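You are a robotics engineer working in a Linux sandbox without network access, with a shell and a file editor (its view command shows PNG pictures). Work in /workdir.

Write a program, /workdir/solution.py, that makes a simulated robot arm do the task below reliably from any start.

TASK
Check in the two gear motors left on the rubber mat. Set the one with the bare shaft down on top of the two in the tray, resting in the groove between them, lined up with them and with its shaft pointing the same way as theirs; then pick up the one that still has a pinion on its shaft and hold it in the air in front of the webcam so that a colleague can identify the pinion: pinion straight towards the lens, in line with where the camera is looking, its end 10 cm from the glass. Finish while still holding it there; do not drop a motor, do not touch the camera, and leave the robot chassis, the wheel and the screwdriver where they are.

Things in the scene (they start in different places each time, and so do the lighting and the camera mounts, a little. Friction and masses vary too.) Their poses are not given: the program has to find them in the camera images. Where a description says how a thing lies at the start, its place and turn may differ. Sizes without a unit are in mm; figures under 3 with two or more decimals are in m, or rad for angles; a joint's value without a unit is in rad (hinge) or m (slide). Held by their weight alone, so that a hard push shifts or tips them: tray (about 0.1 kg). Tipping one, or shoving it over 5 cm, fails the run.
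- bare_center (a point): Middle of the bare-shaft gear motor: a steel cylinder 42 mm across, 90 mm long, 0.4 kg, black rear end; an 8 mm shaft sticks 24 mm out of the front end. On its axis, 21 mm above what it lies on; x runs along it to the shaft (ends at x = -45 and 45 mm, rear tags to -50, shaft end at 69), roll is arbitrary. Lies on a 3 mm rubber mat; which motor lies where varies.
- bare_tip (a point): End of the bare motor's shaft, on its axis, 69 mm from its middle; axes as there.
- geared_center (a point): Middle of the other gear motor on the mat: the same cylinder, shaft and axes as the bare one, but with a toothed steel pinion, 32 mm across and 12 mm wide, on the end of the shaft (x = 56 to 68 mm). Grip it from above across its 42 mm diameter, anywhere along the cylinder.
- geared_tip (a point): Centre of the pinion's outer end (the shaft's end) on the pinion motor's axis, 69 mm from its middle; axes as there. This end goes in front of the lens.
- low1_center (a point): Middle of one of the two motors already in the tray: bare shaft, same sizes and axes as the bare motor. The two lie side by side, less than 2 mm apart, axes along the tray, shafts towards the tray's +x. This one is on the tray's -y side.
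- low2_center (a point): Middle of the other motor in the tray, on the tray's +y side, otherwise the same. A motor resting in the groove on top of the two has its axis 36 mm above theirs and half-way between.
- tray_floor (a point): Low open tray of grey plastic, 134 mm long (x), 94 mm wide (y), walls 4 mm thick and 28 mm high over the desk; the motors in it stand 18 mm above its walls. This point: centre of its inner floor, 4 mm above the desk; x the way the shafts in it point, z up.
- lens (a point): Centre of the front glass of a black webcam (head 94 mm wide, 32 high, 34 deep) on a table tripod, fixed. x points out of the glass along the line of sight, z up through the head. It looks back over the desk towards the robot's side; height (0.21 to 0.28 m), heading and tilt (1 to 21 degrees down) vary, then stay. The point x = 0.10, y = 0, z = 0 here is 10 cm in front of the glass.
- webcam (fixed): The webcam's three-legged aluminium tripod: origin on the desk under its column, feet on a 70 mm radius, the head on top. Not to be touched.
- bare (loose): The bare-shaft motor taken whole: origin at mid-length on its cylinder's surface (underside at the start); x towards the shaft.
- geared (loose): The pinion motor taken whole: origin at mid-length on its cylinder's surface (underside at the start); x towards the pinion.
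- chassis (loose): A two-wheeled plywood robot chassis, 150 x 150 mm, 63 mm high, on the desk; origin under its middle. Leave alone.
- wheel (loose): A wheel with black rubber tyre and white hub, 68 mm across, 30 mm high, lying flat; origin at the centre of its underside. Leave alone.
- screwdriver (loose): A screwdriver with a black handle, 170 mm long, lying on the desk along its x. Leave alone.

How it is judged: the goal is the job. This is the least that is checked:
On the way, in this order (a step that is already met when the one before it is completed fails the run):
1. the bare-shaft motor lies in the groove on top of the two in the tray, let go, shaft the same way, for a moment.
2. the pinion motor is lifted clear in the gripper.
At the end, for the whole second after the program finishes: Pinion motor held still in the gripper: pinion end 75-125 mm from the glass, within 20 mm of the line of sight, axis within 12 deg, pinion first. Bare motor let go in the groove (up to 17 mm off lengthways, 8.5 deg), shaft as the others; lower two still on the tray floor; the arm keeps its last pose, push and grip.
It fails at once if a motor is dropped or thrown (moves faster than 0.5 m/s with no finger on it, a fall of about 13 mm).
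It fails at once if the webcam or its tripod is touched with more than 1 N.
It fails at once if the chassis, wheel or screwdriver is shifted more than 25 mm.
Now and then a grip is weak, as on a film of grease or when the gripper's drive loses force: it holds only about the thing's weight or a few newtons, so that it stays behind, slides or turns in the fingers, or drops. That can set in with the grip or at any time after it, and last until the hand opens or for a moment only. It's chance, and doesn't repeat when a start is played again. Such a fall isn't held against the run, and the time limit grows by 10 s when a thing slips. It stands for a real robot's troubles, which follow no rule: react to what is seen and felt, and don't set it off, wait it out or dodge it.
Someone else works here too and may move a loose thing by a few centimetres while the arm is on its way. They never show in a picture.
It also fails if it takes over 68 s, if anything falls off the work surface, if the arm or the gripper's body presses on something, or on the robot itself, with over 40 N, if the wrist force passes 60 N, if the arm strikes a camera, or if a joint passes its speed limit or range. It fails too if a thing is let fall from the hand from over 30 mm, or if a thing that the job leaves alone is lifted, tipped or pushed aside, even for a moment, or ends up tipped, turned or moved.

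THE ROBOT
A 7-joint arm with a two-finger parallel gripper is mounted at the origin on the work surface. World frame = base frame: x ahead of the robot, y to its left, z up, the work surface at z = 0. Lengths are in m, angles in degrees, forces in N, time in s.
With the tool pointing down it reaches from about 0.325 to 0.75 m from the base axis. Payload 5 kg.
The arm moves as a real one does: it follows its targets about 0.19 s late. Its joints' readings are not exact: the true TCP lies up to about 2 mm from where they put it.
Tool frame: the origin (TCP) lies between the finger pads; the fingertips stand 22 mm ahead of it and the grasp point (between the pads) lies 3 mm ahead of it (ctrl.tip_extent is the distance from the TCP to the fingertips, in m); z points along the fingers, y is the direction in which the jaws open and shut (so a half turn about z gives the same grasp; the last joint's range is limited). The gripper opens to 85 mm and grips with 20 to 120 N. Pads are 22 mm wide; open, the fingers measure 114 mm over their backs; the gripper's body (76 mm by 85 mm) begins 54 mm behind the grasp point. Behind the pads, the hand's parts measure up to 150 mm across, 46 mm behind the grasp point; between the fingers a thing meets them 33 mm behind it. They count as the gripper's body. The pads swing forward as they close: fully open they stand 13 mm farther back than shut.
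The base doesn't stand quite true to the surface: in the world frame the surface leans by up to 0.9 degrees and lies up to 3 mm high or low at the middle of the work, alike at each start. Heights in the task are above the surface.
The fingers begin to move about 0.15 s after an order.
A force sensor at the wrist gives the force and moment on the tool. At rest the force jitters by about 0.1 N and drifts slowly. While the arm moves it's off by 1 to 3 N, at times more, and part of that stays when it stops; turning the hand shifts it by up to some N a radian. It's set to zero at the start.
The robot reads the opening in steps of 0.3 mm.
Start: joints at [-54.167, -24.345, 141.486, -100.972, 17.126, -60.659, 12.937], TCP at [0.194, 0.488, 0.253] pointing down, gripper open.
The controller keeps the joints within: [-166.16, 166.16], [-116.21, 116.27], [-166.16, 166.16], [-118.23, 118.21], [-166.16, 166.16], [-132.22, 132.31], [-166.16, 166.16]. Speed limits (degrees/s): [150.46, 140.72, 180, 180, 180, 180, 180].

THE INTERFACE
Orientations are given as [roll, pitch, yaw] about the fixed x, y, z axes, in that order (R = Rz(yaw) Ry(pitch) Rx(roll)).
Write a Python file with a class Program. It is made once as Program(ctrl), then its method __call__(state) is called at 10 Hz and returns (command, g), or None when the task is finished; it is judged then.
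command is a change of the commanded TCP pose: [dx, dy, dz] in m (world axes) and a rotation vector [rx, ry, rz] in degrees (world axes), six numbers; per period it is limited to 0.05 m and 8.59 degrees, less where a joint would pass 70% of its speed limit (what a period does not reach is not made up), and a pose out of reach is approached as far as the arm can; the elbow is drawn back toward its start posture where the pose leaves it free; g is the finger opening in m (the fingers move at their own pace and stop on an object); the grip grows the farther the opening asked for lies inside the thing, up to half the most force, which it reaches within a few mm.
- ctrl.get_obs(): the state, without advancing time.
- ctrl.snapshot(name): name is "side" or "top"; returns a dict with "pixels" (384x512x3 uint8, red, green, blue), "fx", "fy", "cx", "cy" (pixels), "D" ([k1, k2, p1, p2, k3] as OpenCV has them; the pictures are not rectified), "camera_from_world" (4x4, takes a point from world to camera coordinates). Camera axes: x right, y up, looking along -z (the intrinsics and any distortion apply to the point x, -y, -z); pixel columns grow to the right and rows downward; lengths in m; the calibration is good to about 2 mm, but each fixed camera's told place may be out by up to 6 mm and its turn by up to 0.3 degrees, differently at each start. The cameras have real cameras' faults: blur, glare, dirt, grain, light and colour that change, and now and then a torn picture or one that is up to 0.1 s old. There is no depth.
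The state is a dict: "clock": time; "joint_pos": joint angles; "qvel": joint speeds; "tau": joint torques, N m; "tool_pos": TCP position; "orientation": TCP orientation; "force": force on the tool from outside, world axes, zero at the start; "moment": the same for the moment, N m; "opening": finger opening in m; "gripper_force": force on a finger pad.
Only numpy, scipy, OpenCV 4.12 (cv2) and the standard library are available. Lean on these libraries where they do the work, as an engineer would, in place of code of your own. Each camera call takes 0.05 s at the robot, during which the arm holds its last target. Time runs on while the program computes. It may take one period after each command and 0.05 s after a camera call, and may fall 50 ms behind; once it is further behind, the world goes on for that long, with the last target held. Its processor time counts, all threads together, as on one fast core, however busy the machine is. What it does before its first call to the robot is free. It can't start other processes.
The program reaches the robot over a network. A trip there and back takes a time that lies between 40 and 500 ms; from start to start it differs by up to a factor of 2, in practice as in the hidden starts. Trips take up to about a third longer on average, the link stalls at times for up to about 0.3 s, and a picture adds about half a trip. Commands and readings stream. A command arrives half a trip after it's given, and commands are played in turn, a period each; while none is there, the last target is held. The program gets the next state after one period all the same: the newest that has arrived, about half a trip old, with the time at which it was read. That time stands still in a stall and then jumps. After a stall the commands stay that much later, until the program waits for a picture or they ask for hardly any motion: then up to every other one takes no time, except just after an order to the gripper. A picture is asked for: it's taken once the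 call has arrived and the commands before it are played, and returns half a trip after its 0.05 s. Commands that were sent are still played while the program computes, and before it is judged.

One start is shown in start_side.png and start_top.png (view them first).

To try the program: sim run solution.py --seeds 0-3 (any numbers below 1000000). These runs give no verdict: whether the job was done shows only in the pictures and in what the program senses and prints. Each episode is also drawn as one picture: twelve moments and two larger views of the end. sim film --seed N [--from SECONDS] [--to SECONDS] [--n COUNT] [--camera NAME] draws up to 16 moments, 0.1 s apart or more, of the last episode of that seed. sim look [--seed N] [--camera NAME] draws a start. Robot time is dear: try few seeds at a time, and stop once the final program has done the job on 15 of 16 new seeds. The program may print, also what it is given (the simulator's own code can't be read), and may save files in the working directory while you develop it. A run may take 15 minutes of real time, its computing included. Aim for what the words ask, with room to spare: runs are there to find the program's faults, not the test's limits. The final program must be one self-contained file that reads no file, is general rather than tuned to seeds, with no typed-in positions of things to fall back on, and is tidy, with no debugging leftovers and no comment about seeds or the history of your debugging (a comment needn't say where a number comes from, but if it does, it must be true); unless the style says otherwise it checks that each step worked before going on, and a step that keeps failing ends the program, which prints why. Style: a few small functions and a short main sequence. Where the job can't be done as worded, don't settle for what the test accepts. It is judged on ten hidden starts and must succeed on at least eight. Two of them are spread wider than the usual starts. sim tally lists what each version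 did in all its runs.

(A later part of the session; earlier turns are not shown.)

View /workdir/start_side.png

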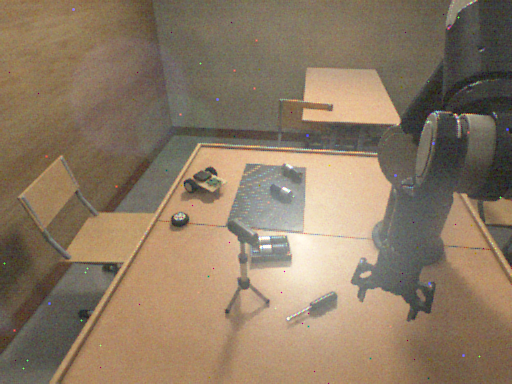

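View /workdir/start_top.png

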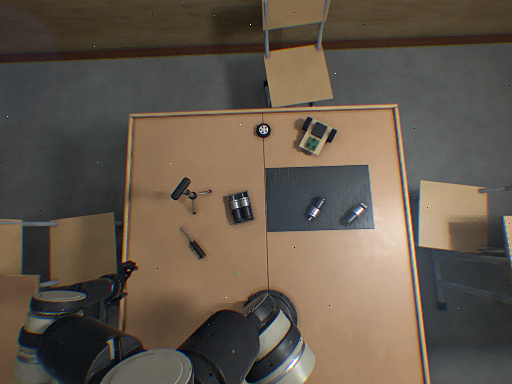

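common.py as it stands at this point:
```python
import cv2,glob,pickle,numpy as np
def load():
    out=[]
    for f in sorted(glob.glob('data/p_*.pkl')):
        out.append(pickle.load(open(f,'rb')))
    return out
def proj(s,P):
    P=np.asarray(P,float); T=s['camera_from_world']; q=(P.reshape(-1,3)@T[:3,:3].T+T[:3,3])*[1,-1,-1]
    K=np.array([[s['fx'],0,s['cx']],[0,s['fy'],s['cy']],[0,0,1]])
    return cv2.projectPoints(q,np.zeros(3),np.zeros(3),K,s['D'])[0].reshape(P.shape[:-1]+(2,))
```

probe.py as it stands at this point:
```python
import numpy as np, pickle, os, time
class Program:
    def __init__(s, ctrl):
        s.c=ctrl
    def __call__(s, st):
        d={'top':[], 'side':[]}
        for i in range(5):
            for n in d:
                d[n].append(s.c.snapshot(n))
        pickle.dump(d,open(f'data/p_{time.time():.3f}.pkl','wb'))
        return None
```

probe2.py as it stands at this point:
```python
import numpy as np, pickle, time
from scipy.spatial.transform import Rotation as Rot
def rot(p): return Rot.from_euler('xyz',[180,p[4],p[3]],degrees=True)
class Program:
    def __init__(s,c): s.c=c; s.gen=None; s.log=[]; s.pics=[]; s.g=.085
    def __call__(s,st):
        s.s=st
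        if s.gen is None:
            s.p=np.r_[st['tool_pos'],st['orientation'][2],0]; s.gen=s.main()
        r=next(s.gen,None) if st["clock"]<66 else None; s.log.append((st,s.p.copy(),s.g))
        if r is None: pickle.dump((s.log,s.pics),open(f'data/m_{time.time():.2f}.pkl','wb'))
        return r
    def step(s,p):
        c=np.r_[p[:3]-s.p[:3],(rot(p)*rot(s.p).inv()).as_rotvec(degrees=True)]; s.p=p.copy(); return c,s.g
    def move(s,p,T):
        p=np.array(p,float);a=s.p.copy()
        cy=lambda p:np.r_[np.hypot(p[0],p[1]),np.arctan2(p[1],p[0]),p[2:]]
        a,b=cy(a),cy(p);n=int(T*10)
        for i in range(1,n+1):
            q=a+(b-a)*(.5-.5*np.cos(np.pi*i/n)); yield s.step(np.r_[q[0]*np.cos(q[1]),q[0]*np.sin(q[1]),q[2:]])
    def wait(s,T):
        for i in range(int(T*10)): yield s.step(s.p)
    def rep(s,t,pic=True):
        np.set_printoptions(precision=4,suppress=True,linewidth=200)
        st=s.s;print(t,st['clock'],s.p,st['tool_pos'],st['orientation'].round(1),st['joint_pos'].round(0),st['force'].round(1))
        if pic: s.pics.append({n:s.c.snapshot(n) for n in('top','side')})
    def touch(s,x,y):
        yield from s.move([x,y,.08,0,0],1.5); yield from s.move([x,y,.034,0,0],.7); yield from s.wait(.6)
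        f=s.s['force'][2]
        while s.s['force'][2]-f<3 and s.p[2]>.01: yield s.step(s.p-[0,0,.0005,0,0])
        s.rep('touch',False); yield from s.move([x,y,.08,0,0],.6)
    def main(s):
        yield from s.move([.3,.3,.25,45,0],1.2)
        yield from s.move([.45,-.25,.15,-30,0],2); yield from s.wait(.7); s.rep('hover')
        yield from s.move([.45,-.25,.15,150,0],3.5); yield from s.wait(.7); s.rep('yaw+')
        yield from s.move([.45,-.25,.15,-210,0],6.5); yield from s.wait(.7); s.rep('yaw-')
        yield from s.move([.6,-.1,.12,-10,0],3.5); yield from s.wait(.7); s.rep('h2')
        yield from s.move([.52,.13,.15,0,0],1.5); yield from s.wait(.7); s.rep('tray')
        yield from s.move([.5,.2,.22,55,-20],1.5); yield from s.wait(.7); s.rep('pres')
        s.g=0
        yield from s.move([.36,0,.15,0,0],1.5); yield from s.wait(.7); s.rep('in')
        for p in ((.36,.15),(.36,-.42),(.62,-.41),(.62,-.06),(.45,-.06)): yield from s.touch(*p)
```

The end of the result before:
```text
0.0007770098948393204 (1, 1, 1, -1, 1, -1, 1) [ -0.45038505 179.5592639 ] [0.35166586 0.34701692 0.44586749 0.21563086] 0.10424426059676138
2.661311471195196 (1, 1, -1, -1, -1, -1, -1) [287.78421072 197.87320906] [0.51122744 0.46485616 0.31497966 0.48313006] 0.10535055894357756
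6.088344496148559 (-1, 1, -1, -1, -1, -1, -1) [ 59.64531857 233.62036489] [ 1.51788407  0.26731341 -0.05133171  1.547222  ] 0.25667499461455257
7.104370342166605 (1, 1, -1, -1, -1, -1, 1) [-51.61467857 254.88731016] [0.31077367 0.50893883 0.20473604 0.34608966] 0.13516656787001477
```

```bash
cd /workdir; cat >> kin.py <<'E'
np.set_printoptions(precision=4,suppress=True,linewidth=200)
Rs,_=chain(res[0][1],0,np.pi)
I=np.tile(np.eye(3),(len(Q),1,1));M=[I]+[r.as_matrix() for r in Rs]
for cols in ([(0,2),(2,2),(4,2),(6,2),(1,1),(3,1),(5,1)],[(0,2),(2,2),(4,2),(6,2),(1,1),(3,1),(5,1),(1,0),(2,0),(3,0),(4,0),(5,0),(6,0),(0,0),(0,1)]):
    A=np.stack([M[i][:,:,j] for i,j in cols],2).reshape(-1,len(cols))
    w=np.linalg.lstsq(A,P.ravel(),rcond=None)[0];print(w,(A@w-P.ravel()).std())
E
python3 kin.py | tail -2
```

```text
[ 0.3498  0.4214  0.3397  0.3386  0.1113 -0.0966 -0.0682] 0.0022850362827905855
[ 0.3479  0.4198  0.34    0.3401  0.1143 -0.0931 -0.0672 -0.0024  0.0016 -0.0032  0.0007 -0.005   0.0005 -0.001  -0.0015] 0.002103925886124696
```

```bash
cd /workdir; cat > probe3.py <<'E'
import numpy as np, pickle, time
from scipy.spatial.transform import Rotation as Rot
exec(open('probe2.py').read().split("    def touch")[0].split('Rot\n',1)[1].replace('class Program','class Base'))
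class Program(Base):
    def go(s,p,T):
        yield from s.move(p,T); yield from s.wait(.6); s.rep('at',False)
        e=s.s['tool_pos']-s.p[:3]; er=(Rot.from_euler('xyz',s.s['orientation'],degrees=True)*rot(s.p).inv()).as_rotvec(degrees=True)
        if np.linalg.norm(e)>.003 or np.linalg.norm(er)>1:
            for i in range(8): yield np.r_[-e,-er]/8,s.g
            yield from s.wait(.5); s.rep('fix',False)
    def touch(s,x,y,yaw,T=1.5):
        yield from s.move([x,y,.1,yaw,0],T); yield from s.go([x,y,.036,yaw,0],.8)
        f=s.s['force'][2]
        while s.s['force'][2]-f<3 and s.p[2]>.012: yield s.step(s.p-[0,0,.0006,0,0])
        s.rep('touch',False); yield from s.move([x,y,.1,yaw,0],.6)
    def main(s):
        s.g=0
        yield from s.move([.45,.25,.2,30,0],1.2)
        yield from s.touch(.62,-.04,0)
        yield from s.touch(.62,-.42,-30)
        yield from s.touch(.39,-.43,-45)
        yield from s.touch(.48,-.04,0,2)
        yield from s.go([.42,-.08,.08,0,0],.8)
        yield from s.go([.45,-.4,.1,-40,0],1.5)
        yield from s.go([.45,-.4,.1,130,0],2.8)
        yield from s.go([.5,-.1,.1,165,0],1.5)
        yield from s.go([.52,.13,.15,0,0],2.5)
        yield from s.go([.52,.13,.15,-180,0],2.5)
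        yield from s.go([.53,.2,.22,-125,10],1.5)
E
python3 - <<'E'
a=open('/workdir/probe2.py').read().split("    def touch")[0].replace('class Program','class Base')
b=open('/workdir/probe3.py').read().split('\n',3)[3]
a=a.replace("s.log.append((st,s.p.copy(),s.g))","s.log.append((st,s.p.copy(),s.g,r))")
open('/workdir/probe3.py','w').write(a+b)
E
sim run probe3.py --seeds 0
```

```text
seed 0: stopped at 31.68 s: the force at the wrist passed 60 N (31.68 s)
  peaks (forces smoothed over 0.04 s; joint_speed as a share of its limit): {'wrist_N': 61.17, 'joint_speed': 0.56}
  printed:
    at 4.0583 [ 0.62  -0.04   0.036  0.     0.   ] [ 0.6206 -0.0391  0.0372] [-179.9   -0.1    0. ] [-144.  -56.  155.  -86.   31.  -45.   -1.] [ 1.2 -1.2  0.2]
    touch 6.7667 [ 0.62   -0.04    0.0198  0.      0.    ] [ 0.62   -0.0398  0.0221] [180.   0.  -0.] [-145.  -58.  156.  -86.   30.  -43.   -0.] [-8.3  2.3 29.9]
    at 10.2667 [  0.62   -0.42    0.036 -30.      0.   ] [ 0.6075 -0.3474  0.0328] [178.6  -2.5 -25.9] [-166.  -84.  114.  -66.   74.  -68.  -22.] [ 1. -2. -0.]
    fix 11.55 [  0.62   -0.42    0.036 -30.      0.   ] [ 0.5927 -0.3598  0.0364] [177.5  -2.7 -29.9] [-166.  -84.  113.  -68.   74.  -68.  -20.] [ 1.3 -1.9 -0.1]
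    touch 14.8583 [  0.62    -0.42     0.0162 -30.       0.    ] [ 0.5925 -0.3595  0.0184] [177.5  -2.7 -29.9] [-166.  -86.  113.  -68.   75.  -67.  -20.] [ 1.  -2.9  4.3]
    at 18.3583 [  0.39   -0.43    0.036 -45.      0.   ] [ 0.3627 -0.3694  0.037 ] [177.5  -2.8 -44.9] [-165.  -72.  120. -107.   79.  -53.  -39.] [ 1.  -2.6  0.3]
    fix 19.6667 [  0.39   -0.43    0.036 -45.      0.   ] [ 0.3956 -0.3832  0.0395] [177.6  -1.4 -45. ] [-166.  -82.  110.  -99.   84.  -66.  -37.] [ 1.  -2.1 -0.1]
    touch 23.6583 [  0.39   -0.43    0.012 -45.      0.   ] [ 0.3967 -0.3817  0.0187] [177.7  -1.5 -45. ] [-166.  -85.  110.  -99.   87.  -67.  -38.] [ 2.4 -1.6 14.2]
    at 27.6583 [ 0.48  -0.04   0.036  0.     0.   ] [0.4869 0.0081 0.0411] [177.6  -1.5   0. ] [-118.  -65.  126. -112.   74.  -47.  -35.] [ 1.2 -1.   0.1]
    fix 28.9667 [ 0.48  -0.04   0.036  0.     0.   ] [ 0.4801 -0.0398  0.0353] [180.  -0.  -0.] [-126.  -64.  128. -111.   73.  -47.  -42.] [ 1.5 -0.9  0.2]
    touch 31.4583 [ 0.48  -0.04   0.021  0.     0.   ] [ 0.48   -0.0398  0.0226] [-180.    0.    0.] [-127.  -65.  130. -111.   75.  -46.  -43.] [ 0.7  0.1 11. ]
seed 0 drawn, picture: /workdir/pics/film_19_0.png
1 run
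```

```bash
cd /workdir; cat > probe4.py <<'E'
import numpy as np, pickle, time
from scipy.spatial.transform import Rotation as Rot
def rot(p): return Rot.from_rotvec([p[4],p[5],0],degrees=True)*Rot.from_euler('xyz',[180,0,p[3]],degrees=True)
class Program:
    def __init__(s,c): s.c=c; s.gen=None; s.log=[]; s.g=.085
    def __call__(s,st):
        s.s=st
        if s.gen is None:
            s.p=np.r_[st['tool_pos'],st['orientation'][2],0,0]; s.gen=s.main()
        r=next(s.gen,None); s.log.append((st,s.p.copy(),r))
        if r is None or len(s.log)%50==0: pickle.dump(s.log,open(f'data/m4.pkl','wb'))
        return r
    def step(s,p):
        c=np.r_[p[:3]-s.p[:3],(rot(p)*rot(s.p).inv()).as_rotvec(degrees=True)]; s.p=p.copy(); return c,s.g
    def go(s,p,T):
        p=np.array(p,float);a=s.p.copy();n=int(T*10)
        for i in range(1,n+1): yield s.step(a+(p-a)*(.5-.5*np.cos(np.pi*i/n)))
        for i in range(7): yield s.step(s.p)
        np.set_printoptions(precision=4,suppress=True,linewidth=200)
        st=s.s;print(st['clock'],s.p,st['tool_pos']-s.p[:3],st['joint_pos'].round(0),st['force'].round(1),st['moment'].round(3))
    def main(s):
        yield from s.go([.48,.2,.2,30,0,0],1.2)
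        yield from s.go([.58,-.4,.12,-30,-18,0],2.2)
        yield from s.go([.42,-.42,.12,-40,-18,0],1.2)
        yield from s.go([.42,-.42,.12,110,-18,0],2.4)
        yield from s.go([.42,-.08,.12,140,0,12],1.5)
        s.g=0
        yield from s.go([.42,-.08,.12,-150,0,12],4.)
        yield from s.go([.52,.13,.15,-170,0,0],1.2)
        s.g=.085
        yield from s.go([.52,.2,.22,-125,0,10],1.2)
        yield from s.go([.52,.2,.22,55,0,10],2.6)
        yield from s.go([.6,-.4,.15,0,0,0],2.2)
E
sim run probe4.py --seeds 0
cat > kin2.py <<'E'
import numpy as np,pickle
from scipy.spatial.transform import Rotation as Rot
np.set_printoptions(precision=4,suppress=True,linewidth=200)
L=pickle.load(open('data/m4.pkl','rb'))
Q=np.radians([l[0]['joint_pos'] for l in L]);P=np.array([l[0]['tool_pos'] for l in L]);O=Rot.from_euler('xyz',[l[0]['orientation'] for l in L],degrees=True)
R=Rot.identity(len(Q));M=[R.as_matrix()]
for i,s in enumerate((1,1,1,-1,1,-1,1)): R=R*Rot.from_euler('zy'[i%2],s*Q[:,i]);M.append(R.as_matrix())
e=(R.inv()*O).as_rotvec(degrees=True);print(np.abs(e).mean(0),np.abs(e).std(0))
for cols in ([(0,2),(2,2),(4,2),(6,2),(1,1),(3,1),(5,1)],[(0,2),(2,2),(4,2),(6,2),(1,1),(3,1),(5,1),(1,0),(2,0),(3,0),(4,0),(5,0),(6,0),(0,0),(0,1)]):
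    A=np.stack([M[i][:,:,j] for i,j in cols],2).reshape(-1,len(cols))
    w=np.linalg.lstsq(A,P.ravel(),rcond=None)[0];print(w,(A@w-P.ravel()).std())
for l in L[::3]: print(l[0]['clock'],l[0]['joint_pos'].round(1),(l[0]['tool_pos']-l[1][:3]).round(3),round(l[0]['opening'],3))
E
python3 kin2.py
```

```text
seed 0: ran (28.04 s)
  peaks (forces smoothed over 0.04 s; joint_speed as a share of its limit): {'wrist_N': 3.48, 'joint_speed': 0.64}
  printed:
    1.8667 [ 0.48  0.2   0.2  30.    0.    0.  ] [-0.0053  0.0072  0.0018] [ -99.  -30.  141. -106.   24.  -53.    1.] [ 1.  -0.4 -0.1] [ 0.005 -0.029  0.002]
    4.7667 [  0.58  -0.4    0.12 -30.   -18.     0.  ] [-0.003   0.0058  0.0019] [-161.  -60.  139.  -82.   24.  -46.    8.] [ 0.9 -2.3  0.2] [ 0.131 -0.037 -0.011]
    6.6583 [  0.42  -0.42   0.12 -40.   -18.     0.  ] [-0.0041  0.0044  0.0007] [-159.  -49.  136. -110.   30.  -30.    4.] [ 1.3 -2.2  0.3] [ 0.125 -0.056 -0.008]
    9.7667 [  0.42  -0.42   0.12 110.   -18.     0.  ] [-0.0043  0.0045  0.0009] [-165.  -40.  150. -115.    2.  -26. -114.] [-1.2 -0.3 -0.4] [ 0.194  0.02  -0.007]
    11.9667 [  0.42  -0.08   0.12 140.     0.    12.  ] [-0.0043  0.0039  0.0009] [-142.  -32.  160. -114.   19.  -49. -127.] [-1.5 -0.7  0.1] [-0.026 -0.103 -0.01 ]
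    16.6583 [   0.42   -0.08    0.12 -150.      0.     12.  ] [-0.004   0.0041  0.0012] [-127.  -75.  105. -108.   70.  -79.   73.] [-1.1 -3.   0.2] [-0.098 -0.115 -0.014]
    18.5667 [   0.52    0.13    0.15 -170.      0.      0.  ] [-0.0041  0.0039  0.0013] [-106.  -64.  110.  -99.   65.  -68.  127.] [-1.6 -2.8  0.3] [-0.091  0.054 -0.023]
    20.4583 [   0.52    0.2     0.22 -125.      0.     10.  ] [-0.0044  0.0045  0.0009] [-113.  -44.  139.  -81.   34.  -75.  118.] [-0.3 -3.3 -0.2] [-0.12  -0.114 -0.008]
    23.7583 [ 0.52  0.2   0.22 55.    0.   10.  ] [-0.0041  0.0045  0.0009] [-123.  -37.  161.  -81.   19.  -73.  -32.] [-0.1  0.1 -0. ] [-0.002 -0.109  0.006]
    26.6583 [ 0.6  -0.4   0.15  0.    0.    0.  ] [-0.0195  0.0485  0.0044] [-166.  -70.  116.  -67.   61.  -74.  -57.] [1.1 0.5 0.4] [-0.004 -0.018 -0.011]
seed 0 drawn, picture: /workdir/pics/film_20_0.png
1 run
[  0.       0.     179.9875] [0. 0. 0.]
[ 0.3626  0.4212  0.3402  0.3509  0.1105 -0.0957 -0.0692] 2.820143558944815e-16
[ 0.3627  0.4212  0.3402  0.3509  0.1105 -0.0957 -0.0692  0.     -0.     -0.      0.      0.     -0.      0.     -0.    ] 2.108767606068755e-16
0.0 [ -54.2  -24.4  141.5 -101.    17.1  -60.7   12.9] [-0.005  0.005  0.001] 0.085
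0.2667 [ -54.2  -24.3  141.4 -101.4   17.1  -60.4   12.9] [-0.07   0.069  0.012] 0.085
0.5667 [ -56.9  -21.7  138.7 -106.9   16.8  -57.6   12.8] [-0.132  0.133  0.025] 0.085
0.8667 [ -68.8  -20.8  136.2 -112.    18.1  -53.7    9.2] [-0.124  0.129  0.025] 0.085
1.1667 [ -89.1  -26.3  138.4 -109.3   21.8  -52.5    3.1] [-0.046  0.047  0.01 ] 0.085
1.4667 [ -98.9  -30.   140.1 -106.1   23.4  -52.7    0.6] [-0.005  0.001  0.001] 0.085
1.7583 [ -98.9  -29.8  140.5 -105.7   23.5  -52.8    0.5] [-0.005  0.007  0.002] 0.085
2.0667 [ -99.3  -29.9  140.7 -105.6   23.4  -52.8    0.7] [-0.009  0.032  0.005] 0.085
2.3667 [-100.3  -29.9  140.5 -106.3   23.2  -52.4    0.9] [-0.019  0.093  0.013] 0.085
2.6583 [-104.7  -30.8  139.1 -108.4   23.1  -51.1    0.8] [-0.027  0.145  0.02 ] 0.085
2.9583 [-113.9  -34.   137.8 -109.4   23.3  -49.1    0.1] [-0.03   0.171  0.024] 0.085
3.25 [-127.1  -39.8  137.5 -106.8   23.7  -46.9   -0.2] [-0.031  0.17   0.024] 0.085
3.5583 [-141.9  -47.4  138.1  -99.8   23.8  -45.5    1.5] [-0.026  0.132  0.019] 0.085
3.8667 [-153.7  -54.2  138.7  -90.8   23.4  -45.3    5.1] [-0.018  0.071  0.01 ] 0.085
4.1667 [-160.3  -58.7  138.7  -84.3   23.4  -46.     7.8] [-0.011  0.014  0.001] 0.085
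4.4583 [-161.3  -59.5  138.6  -82.5   23.7  -46.3    8.4] [-0.004  0.005  0.001] 0.085
4.7667 [-161.3  -59.5  138.5  -82.4   23.7  -46.4    8.4] [-0.     0.006  0.002] 0.085
5.0583 [-161.4  -59.6  138.5  -82.5   23.7  -46.3    8.4] [0.035 0.01  0.001] 0.085
5.35 [-160.7  -58.1  138.   -87.3   24.6  -43.5    7.8] [ 0.071  0.013 -0.   ] 0.085
5.6583 [-159.4  -54.2  136.9  -97.6   26.6  -37.5    6.4] [0.065 0.013 0.001] 0.085
5.9583 [-158.9  -50.6  136.1 -106.5   28.6  -32.1    4.7] [0.022 0.007 0.002] 0.085
6.2583 [-158.9  -49.2  135.9 -110.1   29.5  -29.8    3.9] [-0.001  0.005  0.002] 0.085
6.5667 [-158.9  -49.3  135.9 -110.4   29.5  -29.6    3.8] [-0.004  0.004  0.001] 0.085
6.8583 [-158.9  -49.2  135.9 -110.4   29.5  -29.6    3.8] [-0.004  0.005  0.001] 0.085
7.1667 [-159.1  -48.7  136.6 -110.7   28.2  -29.2    1.6] [-0.004  0.004  0.001] 0.085
7.45 [-159.8  -47.   139.  -111.5   23.5  -28.3   -5.9] [-0.004  0.004  0.001] 0.085
7.7667 [-161.5  -43.9  143.5 -113.    14.6  -27.1  -20.1] [-0.004  0.004  0.001] 0.085
8.0583 [-163.5  -41.2  147.9 -114.3    6.2  -26.5  -36.7] [-0.004  0.005  0.001] 0.085
8.3583 [-165.   -39.6  150.8 -115.     0.9  -26.5  -57.4] [-0.004  0.004  0.002] 0.085
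8.6583 [-165.4  -39.2  151.7 -115.2   -0.7  -26.5  -80.8] [-0.004  0.004  0.001] 0.085
8.9583 [-165.5  -39.2  151.7 -115.2   -0.8  -26.5  -99.9] [-0.004  0.004  0.001] 0.085
9.2583 [-165.3  -39.4  151.3 -115.2   -0.1  -26.5 -110. ] [-0.005  0.004  0.001] 0.085
9.5583 [-164.8  -39.9  150.5 -115.     1.3  -26.5 -112.7] [-0.005  0.004  0.001] 0.085
9.8583 [-164.4  -40.3  149.8 -114.8    2.6  -26.5 -114. ] [-0.004 -0.01   0.001] 0.085
10.1583 [-163.6  -40.4  149.3 -114.8    3.9  -26.9 -115.3] [-0.004 -0.075  0.001] 0.085
10.4583 [-158.7  -38.2  149.7 -116.4    6.2  -30.8 -117.8] [-0.004 -0.125  0.001] 0.085
10.7583 [-150.7  -35.1  151.2 -117.5   10.9  -37.4 -122. ] [-0.002 -0.126  0.002] 0.085
11.05 [-144.8  -32.5  155.5 -116.6   15.   -43.9 -124.7] [-0.002 -0.079  0.001] 0.085
11.3667 [-142.   -31.9  159.5 -114.4   18.3  -48.1 -126.8] [-0.003 -0.012  0.001] 0.085
11.65 [-141.6  -32.   160.3 -113.8   19.2  -49.  -127.3] [-0.004  0.002  0.001] 0.085
11.9667 [-141.5  -32.   160.4 -113.7   19.2  -49.  -127.4] [-0.004  0.004  0.001] 0.085
12.2583 [-141.5  -31.9  160.4 -113.7   19.3  -49.  -127.3] [-0.004  0.005  0.001] 0.082
12.5583 [-140.7  -32.3  159.1 -113.7   20.3  -49.1 -124. ] [-0.004  0.005  0.001] 0.038
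12.8583 [-138.5  -33.6  155.4 -113.7   23.1  -49.3 -115.6] [-0.004  0.005  0.001] 0.0
13.1583 [-135.3  -36.1  149.5 -113.5   28.   -50.  -102.4] [-0.004  0.005  0.001] 0.0
13.4583 [-132.   -40.1  142.2 -113.    34.5  -51.7  -85.7] [-0.004  0.005  0.001] 0.0
13.7583 [-129.4  -45.2  134.9 -112.2   41.5  -54.4  -67.9] [-0.005  0.005  0.001] 0.0
14.0583 [-127.7  -50.7  128.2 -111.2   48.2  -58.1  -49.7] [-0.005  0.005  0.001] 0.0
14.3667 [-126.8  -56.7  121.9 -110.3   54.6  -62.6  -30.1] [-0.005  0.005  0.001] 0.0
14.6667 [-126.5  -62.4  116.4 -109.5   59.9  -67.3   -9.9] [-0.004  0.005  0.001] 0.0
14.9583 [-126.5  -67.5  111.7 -108.8   64.3  -71.9   10.7] [-0.004  0.005  0.001] 0.0
15.2583 [-126.8  -72.   107.6 -108.3   67.9  -76.2   32.5] [-0.004  0.005  0.001] 0.0
15.5583 [-127.2  -75.1  104.9 -107.9   70.1  -79.2   51.4] [-0.004  0.005  0.001] 0.0
15.8583 [-127.4  -76.6  103.6 -107.8   71.2  -80.7   64.7] [-0.004  0.005  0.001] 0.0
16.1583 [-127.4  -76.7  103.4 -107.7   71.3  -80.9   71.4] [-0.004  0.005  0.001] 0.0
16.4 [-127.4  -75.8  104.2 -107.8   70.8  -80.1   72.8] [-0.004  0.005  0.001] 0.0
16.7583 [-127.3  -74.7  105.2 -108.    69.9  -78.9   73.6] [-0.011 -0.01  -0.001] 0.0
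17.0583 [-126.6  -73.8  105.7 -108.    69.6  -78.3   75.5] [-0.039 -0.068 -0.009] 0.0
17.3583 [-121.2  -73.6  103.9 -106.9   71.3  -78.8   85.5] [-0.053 -0.101 -0.014] 0.0
17.6583 [-113.3  -73.4  101.8 -103.5   73.3  -78.9  102.4] [-0.04  -0.072 -0.01 ] 0.0
17.9583 [-107.8  -71.5  102.5  -99.6   72.6  -76.1  117.6] [-0.013 -0.013 -0.002] 0.0
18.2583 [-106.2  -67.8  106.   -98.8   69.3  -72.   123.9] [-0.005  0.004  0.001] 0.0
18.5667 [-106.   -63.7  110.1  -99.2   65.3  -68.   127. ] [-0.004  0.003  0.   ] 0.0
18.8583 [-105.8  -60.4  113.5  -99.6   61.7  -64.9  129.6] [-0.004 -0.013 -0.016] 0.003
19.1583 [-105.9  -56.2  117.8  -97.6   55.4  -64.4  129.1] [-0.005 -0.028 -0.033] 0.048
19.4667 [-107.3  -50.8  124.2  -91.5   46.5  -68.2  124.1] [-0.005 -0.024 -0.029] 0.085
19.7583 [-110.   -47.   131.2  -84.9   39.7  -73.3  118.3] [-0.004 -0.005 -0.01 ] 0.085
20.0583 [-112.   -45.3  135.7  -81.7   36.2  -75.6  116.2] [-0.004  0.004 -0.   ] 0.085
20.3667 [-112.7  -44.3  138.   -81.5   34.4  -75.4  117.3] [-0.005  0.004  0.001] 0.085
20.6583 [-113.3  -43.5  139.7  -81.5   33.1  -75.   118.4] [-0.004  0.005  0.001] 0.085
20.9583 [-114.2  -42.4  142.2  -81.5   31.2  -74.5  116.7] [-0.004  0.005  0.001] 0.085
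21.2667 [-116.2  -40.4  147.2  -81.6   27.6  -73.7  106.3] [-0.004  0.005  0.001] 0.085
21.5583 [-119.2  -38.2  153.8  -81.5   23.1  -73.    88.5] [-0.005  0.004  0.001] 0.085
21.8583 [-122.4  -36.6  160.1  -81.2   19.2  -72.7   66.6] [-0.005  0.004  0.001] 0.085
22.15 [-123.8  -36.1  162.6  -81.    17.6  -72.7   43. ] [-0.004  0.004  0.001] 0.085
22.4667 [-124.1  -36.   163.3  -81.    17.2  -72.7   20. ] [-0.005  0.004  0.001] 0.085
22.75 [-124.2  -36.   163.4  -81.    17.1  -72.7    1.7] [-0.005  0.004  0.001] 0.085
23.0583 [-124.2  -36.   163.3  -81.    17.1  -72.7  -18.8] [-0.004  0.003  0.001] 0.085
23.3583 [-123.8  -36.1  162.5  -81.    17.6  -72.7  -29.5] [-0.004  0.004  0.002] 0.085
23.6583 [-122.9  -36.5  161.   -81.1   18.5  -72.7  -32. ] [-0.004  0.004  0.001] 0.085
23.9583 [-122.2  -36.8  159.7  -81.2   19.4  -72.7  -32.8] [-0.008  0.032  0.004] 0.085
24.0583 [-122.   -36.8  159.3  -81.2   19.6  -72.7  -33.1] [-0.018  0.108  0.013] 0.085
24.55 [-122.9  -36.3  156.7  -84.2   20.4  -70.8  -34.2] [-0.028  0.185  0.022] 0.085
24.8583 [-127.8  -35.5  153.6  -88.7   20.6  -67.3  -35.6] [-0.033  0.231  0.028] 0.085
25.1667 [-137.5  -37.1  150.6  -90.4   21.5  -63.8  -38.1] [-0.033  0.234  0.03 ] 0.085
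25.4667 [-150.9  -42.2  149.2  -85.6   23.3  -62.6  -40.4] [-0.029  0.198  0.025] 0.085
25.7583 [-163.7  -49.7  146.9  -75.6   27.9  -64.7  -42.6] [-0.021  0.129  0.018] 0.085
26.0667 [-166.2  -69.   117.8  -66.4   57.1  -75.8  -56.6] [-0.027  0.056  0.006] 0.085
26.3583 [-166.2  -70.7  115.   -67.    61.2  -75.2  -57.9] [-0.02   0.051  0.002] 0.085
26.6583 [-166.2  -70.1  115.5  -67.3   60.6  -74.4  -57.4] [-0.019  0.048  0.004] 0.085
```

```bash
cd /workdir; cat > cam.py <<'E'
from common import *
import itertools
from scipy.optimize import least_squares
from scipy.spatial.transform import Rotation as Rot
cv2.setNumThreads(1)
def surf(x,y): return -0.0011+0.0148*y
LEAN=Rot.from_rotvec([0.0148,0,0]).as_matrix()
class View:
    def __init__(s,shots):
        a=shots[0]; s.T=a['camera_from_world']*np.array([[1],[-1],[-1],[1]]); s.eye=np.linalg.inv(s.T)[:3,3]
        s.f=np.array([a['fx'],a['fy']]); s.c=np.array([a['cx'],a['cy']]); s.D=a['D']
        s.rgb=np.median([q['pixels'] for q in shots],0).astype('f4')
        s.gray=cv2.cvtColor(s.rgb,cv2.COLOR_RGB2GRAY)
        s.rel=cv2.GaussianBlur(s.gray,(0,0),.6)/cv2.GaussianBlur(cv2.morphologyEx(cv2.medianBlur(s.gray,5),cv2.MORPH_CLOSE,np.ones((21,21))),(0,0),4)
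    def px(s,P):
        q=P@s.T[:3,:3].T+s.T[:3,3]; q=q[...,:2]/q[...,2:]; r=(q*q).sum(-1,keepdims=True)
        return q*(1+r*(s.D[0]+r*(s.D[1]+r*s.D[4])))*s.f+s.c
    def scale(s,P): return s.f[0]/(P@s.T[2,:3]+s.T[2,3])
A=np.linspace(0,2*np.pi,24,endpoint=False); DIRS=np.c_[np.cos(A),np.sin(A)]
def cyl(ax,a,b,r):
    return np.vstack([np.insert(r*DIRS,ax,e,1) for e in (a,b)]),0.
def box(c,h,r): return np.array(list(itertools.product((-1,1),repeat=3)))*(np.array(h)-r)+c,r
def dist(view,pts,r,pix):
    uv=view.px(pts); rr=r*view.scale(pts.mean(0))
    h=cv2.convexHull(uv.astype('f4'))[:,0]; e=np.roll(h,-1,0)-h
    n=np.c_[e[:,1],-e[:,0]]/(np.hypot(*e.T)[:,None]+1e-9)
    if r: n=np.vstack([n,DIRS])
    n=n.astype('f4')
    return (n@pix.T-(n@h.T).max(1)[:,None]).max(0)-rr
G0=dict(hub0=.045,hub1=.07,hubr=.014,t1r=.009,col0=.135,col1=.155,colr=.0115,t2r=.006,legz=.055,footz=.006,footr=.006,footR=.07,legr=.004,
 up=.03,fw=0.,hr=.01,hx=.017,hy=.047,hz=.016,ring=.023,ringr=.012,px=-.003,pz=-.021,phx=.012,phy=.013,phz=.003,ball=.008,dil_top=0.,dil_side=0.,blur_top=.0009,blur_side=.0009)
def parts(p,g):
    "p: x y yaw pivot height, tilt"
    x,y,yaw,h,t=p
    low=[]
    for a in np.radians([60,-60,180]):
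        d=np.array([np.cos(a),np.sin(a),0]); f=g['footR']*d+[0,0,g['footz']]
        low+=[(np.array([f,.012*d+[0,0,g['legz']]]),g['legr']),(np.array([f,f+1e-4]),g['footr'])]
    H=Rot.from_euler('y',t).as_matrix(); c=np.array([g['fw'],0,g['up']]); piv=np.array([0,0,h-.03])
    low+=[cyl(2,g['hub0'],g['hub1'],g['hubr']),cyl(2,g['hub1'],g['col0'],g['t1r']),cyl(2,g['col0'],g['col1'],g['colr']),cyl(2,g['col1'],piv[2],g['t2r']),(np.array([piv,piv+1e-4]),g['ball'])]
    q,_=cyl(0,g['hx'],g['ring'],g['ringr'])
    top=[box(c+[g['px'],0,g['pz']],[g['phx'],g['phy'],g['phz']],.001),(q+c,0.),box(c,[g['hx'],g['hy'],g['hz']],g['hr'])]
    low+=[(q@H.T+piv,r) for q,r in top]
    R=LEAN@Rot.from_euler('z',yaw).as_matrix()
    return [(q@R.T+[x,y,surf(x,y)],r) for q,r in low]
def layers(view,ps,pix,dil=0,blur=.9):
    free=np.ones(len(pix),'f4'); L=[]
    for q,r in ps[::-1]:
        a=.5-.5*np.tanh((dist(view,q,r,pix)-dil)/blur*.85); L.append(a*free); free=free-L[-1]
    return L[::-1]+[free]
def window(view,ps,m=3.5):
    uv=np.vstack([view.px(q) for q,_ in ps]); lo=(uv.min(0)-10).astype(int); hi=(uv.max(0)+10).astype(int)
    pix=np.mgrid[lo[0]:hi[0],lo[1]:hi[1]].reshape(2,-1).T.astype('f4')
    return pix[np.min([dist(view,q,r,pix) for q,r in ps],0)<m]
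def resid(view,n,p,g,pix,w,full=False):
    ps=parts(p,g)
    if n=='top': ps=ps[:-2]+[ps[-1],ps[-2]] if False else ps
    L=layers(view,ps,pix,g['dil_'+n]*1000,g['blur_'+n]*1000)
    q=ps[-1][0]; uv=view.px(q); c=uv.mean(0); d=uv[2]-uv[0]; d/=np.linalg.norm(d)
    u=(pix-c)@[d[1],-d[0]]/6; v=(pix-c)@d/15; b=(pix-pix.mean(0))/30
    B=np.array([L[0],L[2],L[4],L[1]+L[3]+L[5]]+L[6:]+[L[-2]*u,L[-2]*u*u,L[-2]*v,L[-1]*b[:,0],L[-1]*b[:,1],L[-1]*b[:,1]**2]).T
    y=view.rel[pix[:,1].astype(int),pix[:,0].astype(int)]
    pr=np.array([.7,.7,.7,.25,.25,.8,.25,.7,.25,.25,.6,.25,1,0,0,0,0,0,0])
    Bw=B*w[:,None]; co=pr+np.linalg.solve(Bw.T@B+.15*np.eye(B.shape[1]),Bw.T@(y-B@pr))
    return (y-B@co,B@co) if full else y-B@co
def split(p,n): return np.r_[p[:2] if n=='top' else p[2:4],p[4:]]
def fit(V,p,g,iters=(.2,.15,.1,.08,.08)):
    for s in iters:
        W={}
        for n,v in V.items():
            pix=window(v,parts(split(p,n),g)); w=np.ones(len(pix))
            for _ in range(2): w=1/(1+(resid(v,n,split(p,n),g,pix,w)/s)**2)
            W[n]=pix,w
        F=lambda p,g=g:np.concatenate([resid(V[n],n,split(p,n),g,*W[n])*np.sqrt(W[n][1]) for n in V])
        for _ in range(2):
            r=F(p); st=np.array([3e-4]*4+[.01,3e-4,.02]); J=np.array([(F(p+e)-r) for e in np.diag(st)]).T
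            p=p-np.linalg.lstsq(J,r,rcond=None)[0].clip(-15,15)*st
    return p,F,W
def coarse(V,g):
    G=np.stack(np.meshgrid(np.arange(.45,.85,.005),np.arange(.1,.55,.005),indexing='ij'),-1).reshape(-1,2)
    G=np.c_[G,surf(*G.T)]
    def dark(P,sig):
        out=[]
        for v in V.values():
            im=cv2.GaussianBlur(v.rel,(0,0),sig)-cv2.GaussianBlur(v.rel,(0,0),sig*3)
            uv=v.px(P).round().astype(int); out.append(-im[uv[...,1].clip(0,383),uv[...,0].clip(0,511)])
        return np.min(out,0)+.5*np.mean(out,0)
    hs=np.arange(.19,.31,.005)
    head=dark(G[:,None]+hs[:,None]*[0,0,1],3.5)
    sc=dark(G+[0,0,.058],2)+dark(G+[0,0,.145],2)+head.max(1)
    i=sc.argmax(); h=hs[head[i].argmax()]
    ys=np.radians(np.arange(-180,-75,5)); P=G[i]+[0,0,h]+np.linspace(-.04,.04,9)[:,None,None]*np.c_[-np.sin(ys),np.cos(ys),0*ys]
    return np.r_[G[i,:2],G[i,:2],ys[dark(P,2).sum(0).argmax()],h,.19]
def show(Vs,Ps,g,name):
    for n in ('top','side'):
        T=[]
        for V,p in zip(Vs,Ps):
            v=V[n]; ps=parts(split(p,n),g); pix=window(v,ps); w=np.ones(len(pix))
            for _ in range(3): r,m=resid(v,n,split(p,n),g,pix,w,True); w=1/(1+(r/.08)**2)
            M=np.ones_like(v.rel);M[pix[:,1].astype(int),pix[:,0].astype(int)]=m
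            E=np.zeros_like(M)+.5;E[pix[:,1].astype(int),pix[:,0].astype(int)]=.5+1.5*r
            c=((pix.min(0)+pix.max(0))/2).astype(int);a,b=(32,32) if n=='top' else (32,62)
            T.append(np.hstack([x[c[1]-b:c[1]+b,c[0]-a:c[0]+a] for x in (v.rel,M,E)]))
        k=9 if n=='side' else 15
        cv2.imwrite(f'{name}_{n}.png',cv2.resize((np.vstack([np.hstack(T[j:j+3]) for j in range(0,k,3)])*230).clip(0,255).astype('u1'),None,fx=3.4,fy=3.4,interpolation=cv2.INTER_CUBIC))
E
cat > t3.py <<'E'
from cam import *
import time,sys
from multiprocessing import Pool
np.set_printoptions(precision=1,suppress=True,linewidth=200)
Vs=[{n:View(d[n]) for n in d} for d in load()]
g=dict(G0); keys=[k for k in g if k not in('footR',)]
Ps=[coarse(V,g) for V in Vs]
def job(a):
    k,p,g,it=a
    p,F,W=fit(Vs[k],p,g,it); r=F(p); st=np.array([3e-4]*4+[.01,3e-4,.02])
    J=np.array([F(p+e)-r for e in np.diag(st)]).T
    K=np.array([(F(p,{**g,q:g[q]+1e-4})-r)*10 for q in keys]).T
    S=np.linalg.lstsq(J,K,rcond=None)[0]; K=K-J@S
    return p,K.T@K,K.T@r,r@r/len(r),S*st[:,None]
with Pool(4) as P:
  for it in range(25):
    out=P.map(job,[(k,Ps[k],g,(.25,.2,.15,.1) if it==0 else (.1,)) for k in range(len(Vs))])
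    Ps=[o[0] for o in out]
    lam=np.array([5. if k in('hx','hy','hz') else .03 for k in keys]); d0=np.array([(g[k]-G0[k])*1000 for k in keys])
    d=-np.linalg.solve(sum(o[1] for o in out)+np.diag(lam)+.1*np.eye(len(keys)),sum(o[2] for o in out)+lam*d0*(lam>1)).clip(-2,2)
    for k,e in zip(keys,d): g[k]+=e/1000
    Ps=[o[0]-o[4]@d for o in out]
    print(it,np.sqrt(np.mean([o[3] for o in out])))
print({k:round(v*1000,1) for k,v in g.items()})
for p,o in zip(Ps,out): print(p*[1e3,1e3,1e3,1e3,57.3,1e3,57.3],round(o[3]**.5,3))
pickle.dump((Ps,g),open('camfit.pkl','wb'));show(Vs,Ps,g,'f')
E
OMP_NUM_THREADS=1 OPENBLAS_NUM_THREADS=1 python3 t3.py
```

View /workdir/f_side.png

View /workdir/f_top.png

```text
0 0.05575103013759798
1 0.053213169499712595
2 0.05115056539715807
3 0.04955845746711772
4 0.048298546172770664
5 0.04726644402162776
6 0.04652893993746988
7 0.0461499688323953
8 0.045975047269772605
9 0.04591238206193383
10 0.045888143687889495
11 0.045865642241324965
12 0.0458448133446501
13 0.045811511918204095
14 0.04579837876355705
15 0.04578174626138369
16 0.045757584162650106
17 0.045739900523845696
18 0.04574259526410508
19 0.04573265680010104
20 0.04573784119239507
21 0.04573504374204757
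22 0.045724814352366756
23 0.04571676446039671
24 0.04571496039736145
{'hub0': np.float64(47.4), 'hub1': np.float64(68.2), 'hubr': np.float64(17.1), 't1r': np.float64(9.3), 'col0': np.float64(149.4), 'col1': np.float64(166.9), 'colr': np.float64(12.9), 't2r': np.float64(6.3), 'legz': np.float64(56.2), 'footz': np.float64(-5.5), 'footr': np.float64(7.7), 'footR': 70.0, 'legr': np.float64(7.7), 'up': np.float64(28.6), 'fw': np.float64(-5.2), 'hr': np.float64(11.6), 'hx': np.float64(16.7), 'hy': np.float64(47.3), 'hz': np.float64(16.0), 'ring': np.float64(20.1), 'ringr': np.float64(13.3), 'px': np.float64(-0.1), 'pz': np.float64(-25.3), 'phx': np.float64(4.3), 'phy': np.float64(10.2), 'phz': np.float64(4.3), 'ball': np.float64(7.3), 'dil_top': np.float64(-0.4), 'dil_side': np.float64(-0.5), 'blur_top': np.float64(0.6), 'blur_side': np.float64(0.9)}
[ 651.2  357.5  654.9  341.2 -105.7  250.7   16.3] 0.048
[ 611.8  435.4  602.5  428.4 -116.5  233.4   23.1] 0.043
[ 646.7  347.1  646.7  344.3 -125.5  261.9   14.8] 0.047
[ 713.1  343.8  714.8  342.2 -120.   238.7   17. ] 0.046
[ 626.6  427.9  627.6  423.  -107.8  245.2   13.9] 0.047
[ 647.8  374.5  648.5  367.8 -114.8  259.2   13.3] 0.035
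[ 647.7  298.4  651.6  291.6 -112.3  242.7   11.7] 0.046
[ 587.6  423.9  583.1  410.8 -134.4  223.8   16. ] 0.043
[ 647.4  328.3  651.2  323.2 -133.5  239.9   13.4] 0.046
[ 692.3  418.   683.4  419.4 -108.1  260.5   18.6] 0.041
[ 642.6  329.9  655.6  319.4 -124.9  245.1   14.3] 0.038
[ 700.8  355.9  698.1  356.9 -119.5  230.5   14.6] 0.044
[ 715.   380.3  716.   373.6 -132.6  262.1   18.8] 0.046
[ 645.8  451.   638.8  439.5 -112.6  266.6    8.4] 0.043
[ 709.9  359.7  715.7  346.  -114.5  216.9   12.2] 0.045
[ 630.3  382.9  627.2  375.5 -111.3  254.1   14.8] 0.047
[522.6 157.9 521.1 148.8 -96.  266.1  76.9] 0.066
```

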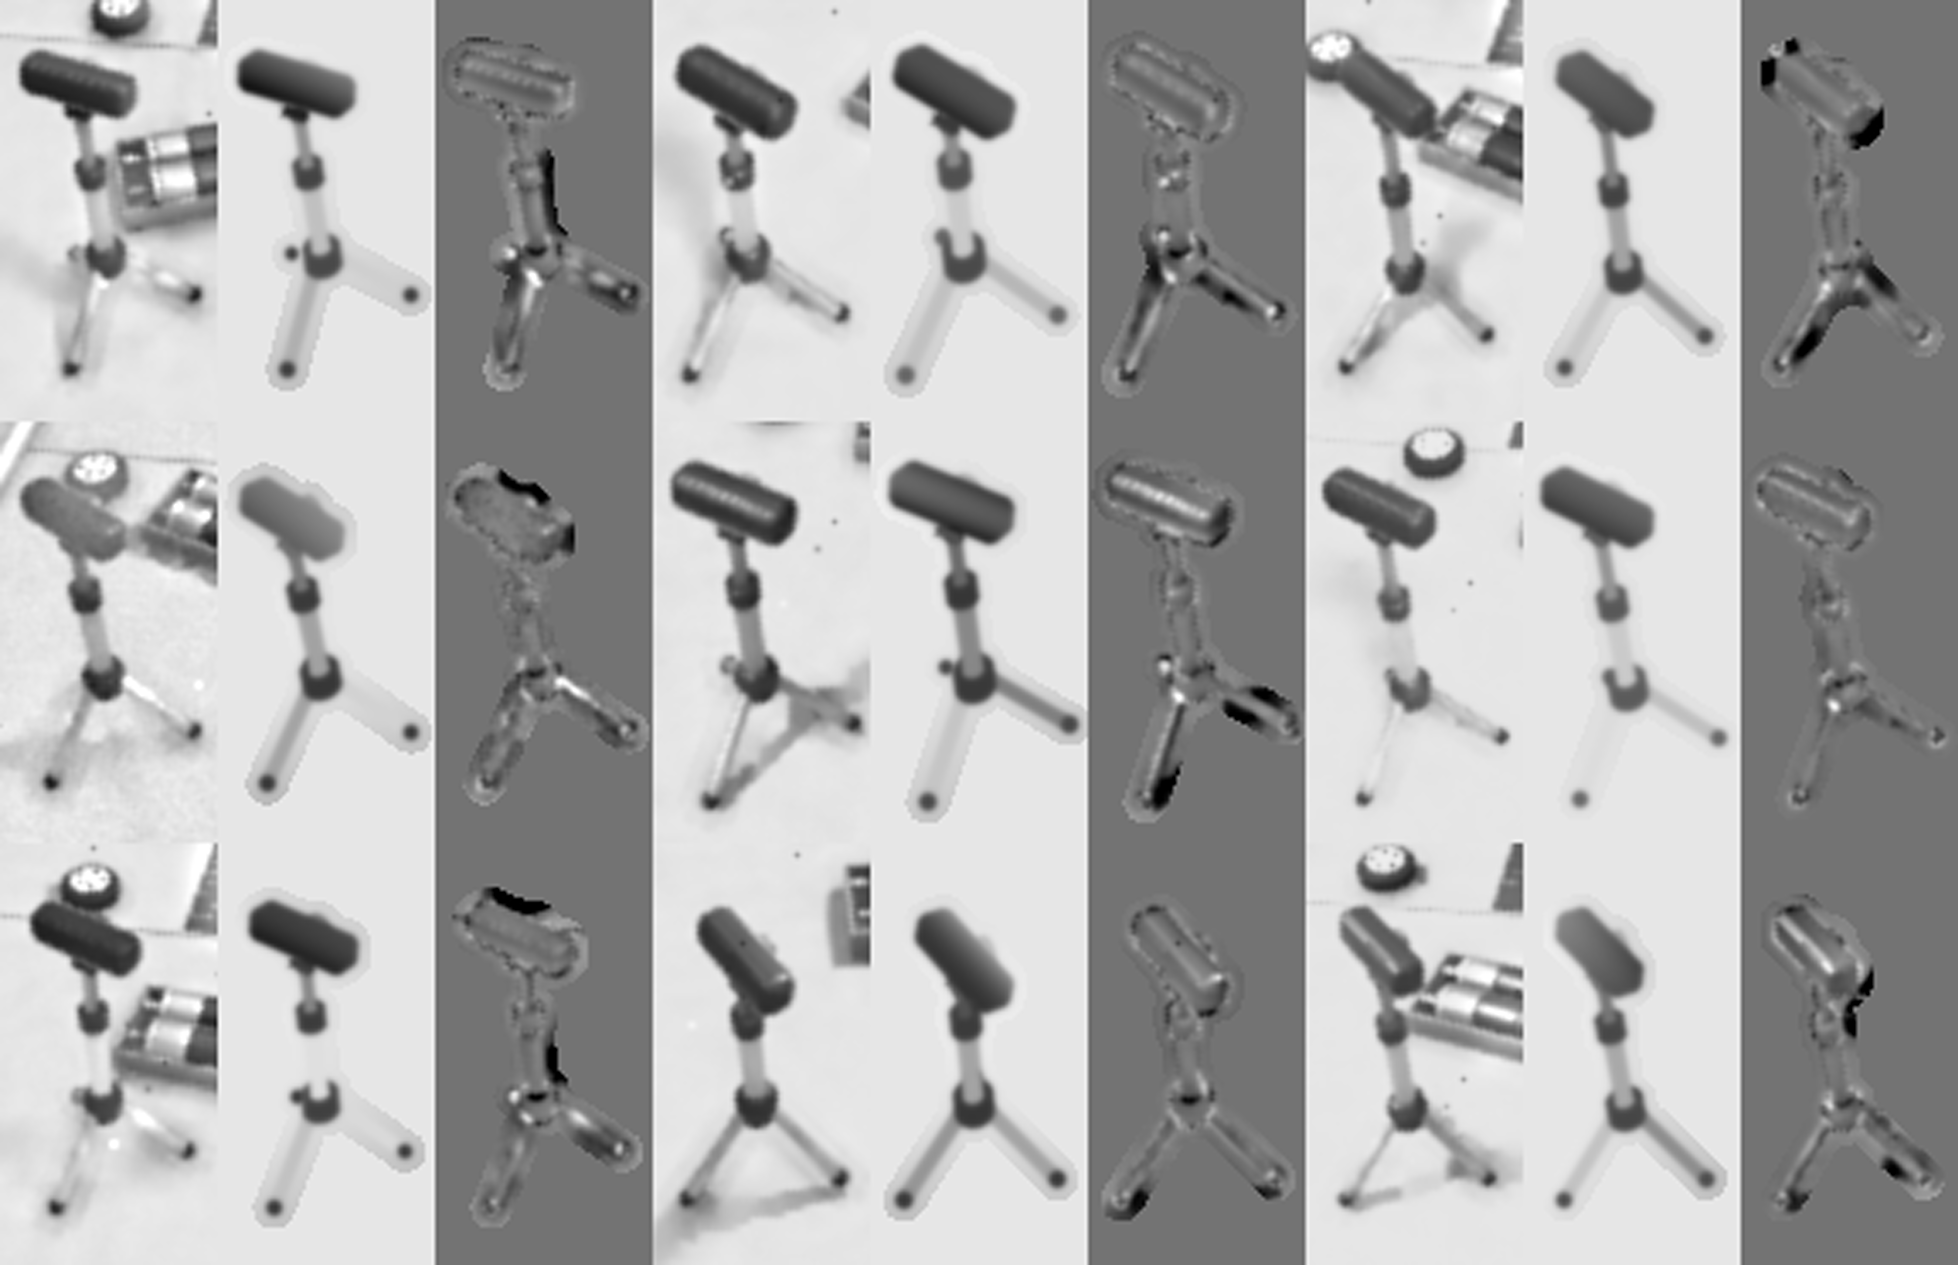

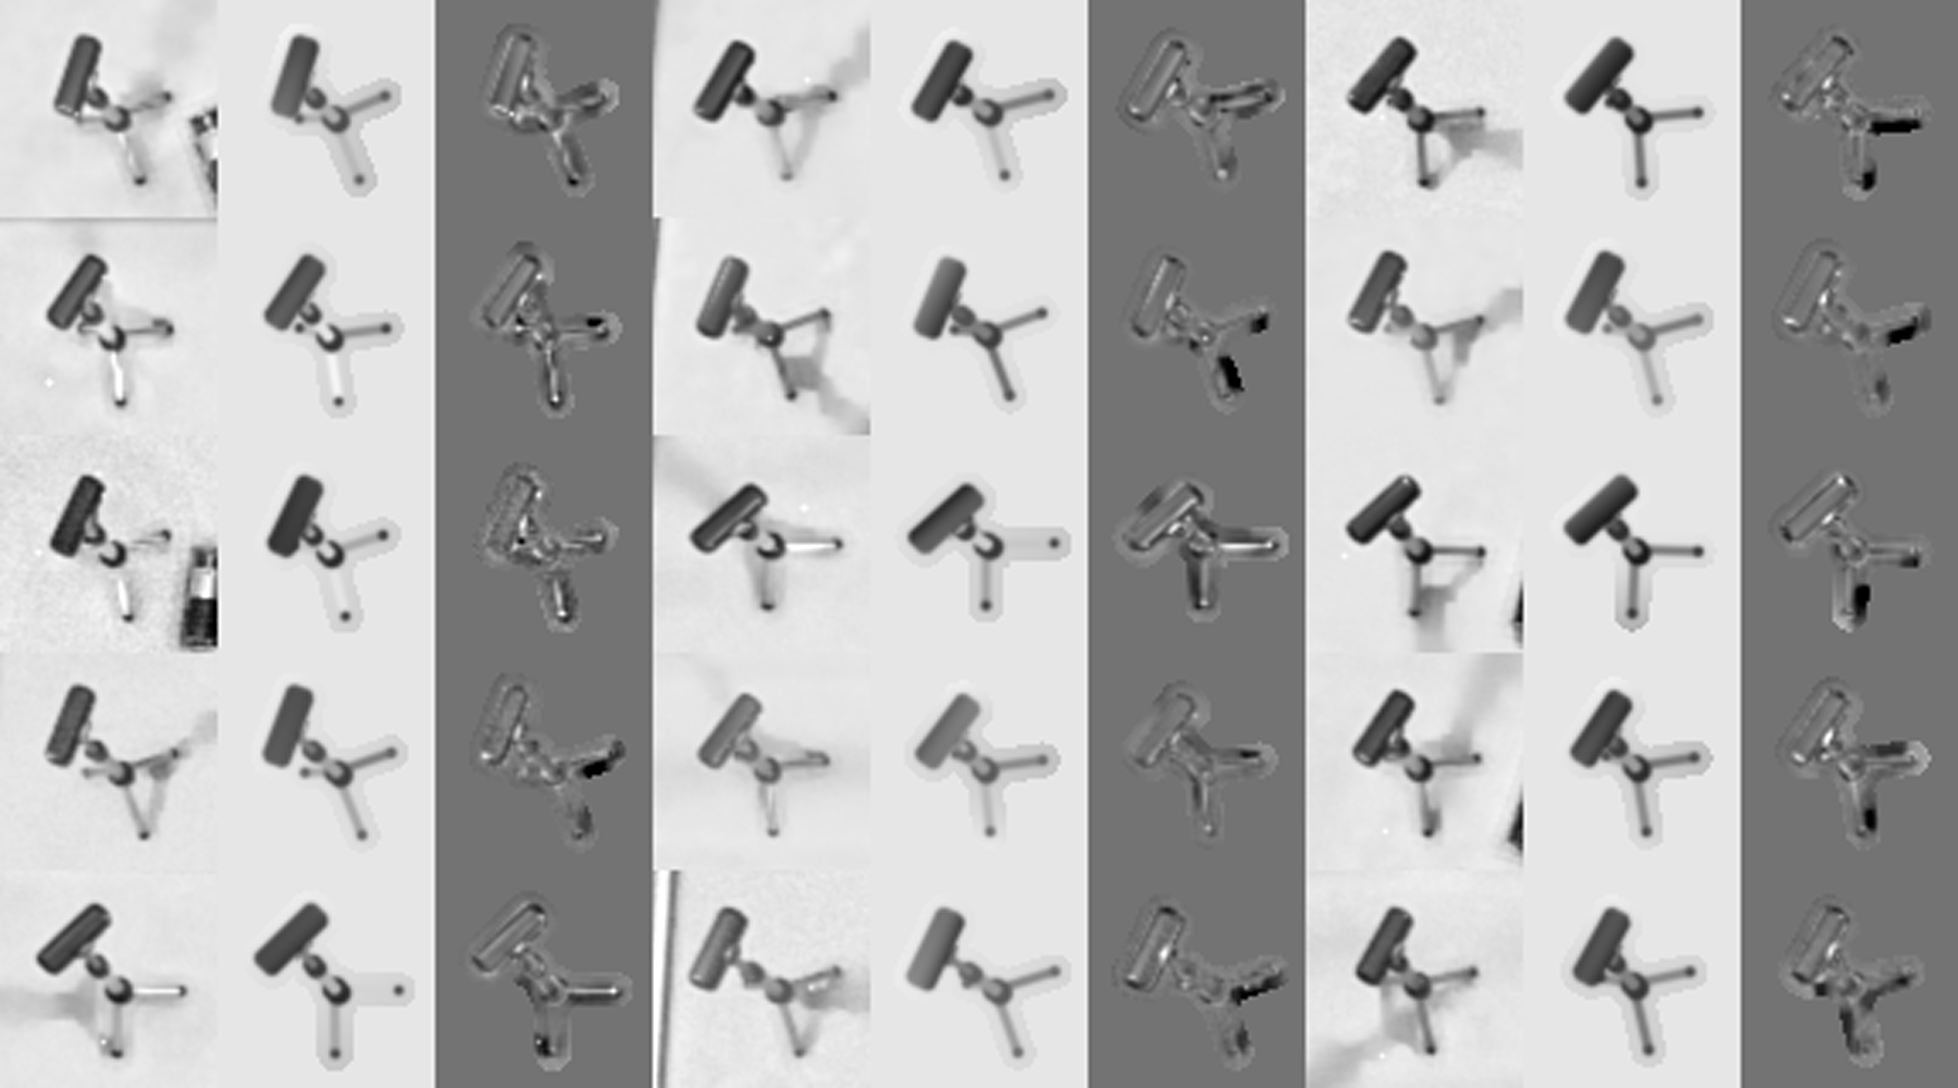

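```bash
cd /workdir; sed -i 's/range(5)/range(3)/' probe.py; sim run probe.py --seeds 17-32 | grep -c ran
python3 - <<'E'
s=open('cam.py').read()
s=s.replace("hub0=.045,hub1=.07,hubr=.014,t1r=.009,col0=.135,col1=.155,colr=.0115,t2r=.006,legz=.055,footz=.006,footr=.006","hub0=.058,hub1=.079,hubr=.017,t1r=.009,col0=.16,col1=.177,colr=.013,t2r=.006,legz=.066,footz=.005,footr=.007")
s=s.replace("[0,0,.058],2)+dark(G+[0,0,.145],2)+head.max(1)","[0,0,.067],2)+dark(G+[0,0,.168],2)+head.max(1)")
open('cam.py','w').write(s)
s=open('t3.py').read().replace("in('footR',)","in('footR','footz','legr')")
open('t3.py','w').write(s)
E
OMP_NUM_THREADS=1 OPENBLAS_NUM_THREADS=1 python3 t3.py | tail -35
```

```text
16
multiprocessing.pool.RemoteTraceback: 
"""
Traceback (most recent call last):
  File "/workdir/t3.py", line 10, in job
    p,F,W=fit(Vs[k],p,g,it); r=F(p); st=np.array([3e-4]*4+[.01,3e-4,.02])
          ~~~^^^^^^^^^^^^^^
  File "/workdir/cam.py", line 72, in fit
    for _ in range(2): w=1/(1+(resid(v,n,split(p,n),g,pix,w)/s)**2)
                               ~~~~~^^^^^^^^^^^^^^^^^^^^^^^^
  File "/workdir/cam.py", line 62, in resid
    y=view.rel[pix[:,1].astype(int),pix[:,0].astype(int)]
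      ~~~~~~~~^^^^^^^^^^^^^^^^^^^^^^^^^^^^^^^^^^^^^^^^^^^
IndexError: index 384 is out of bounds for axis 0 with size 384
"""

The above exception was the direct cause of the following exception:

Traceback (most recent call last):
  File "/workdir/t3.py", line 17, in <module>
    out=P.map(job,[(k,Ps[k],g,(.25,.2,.15,.1) if it==0 else (.1,)) for k in range(len(Vs))])
IndexError: index 384 is out of bounds for axis 0 with size 384
```

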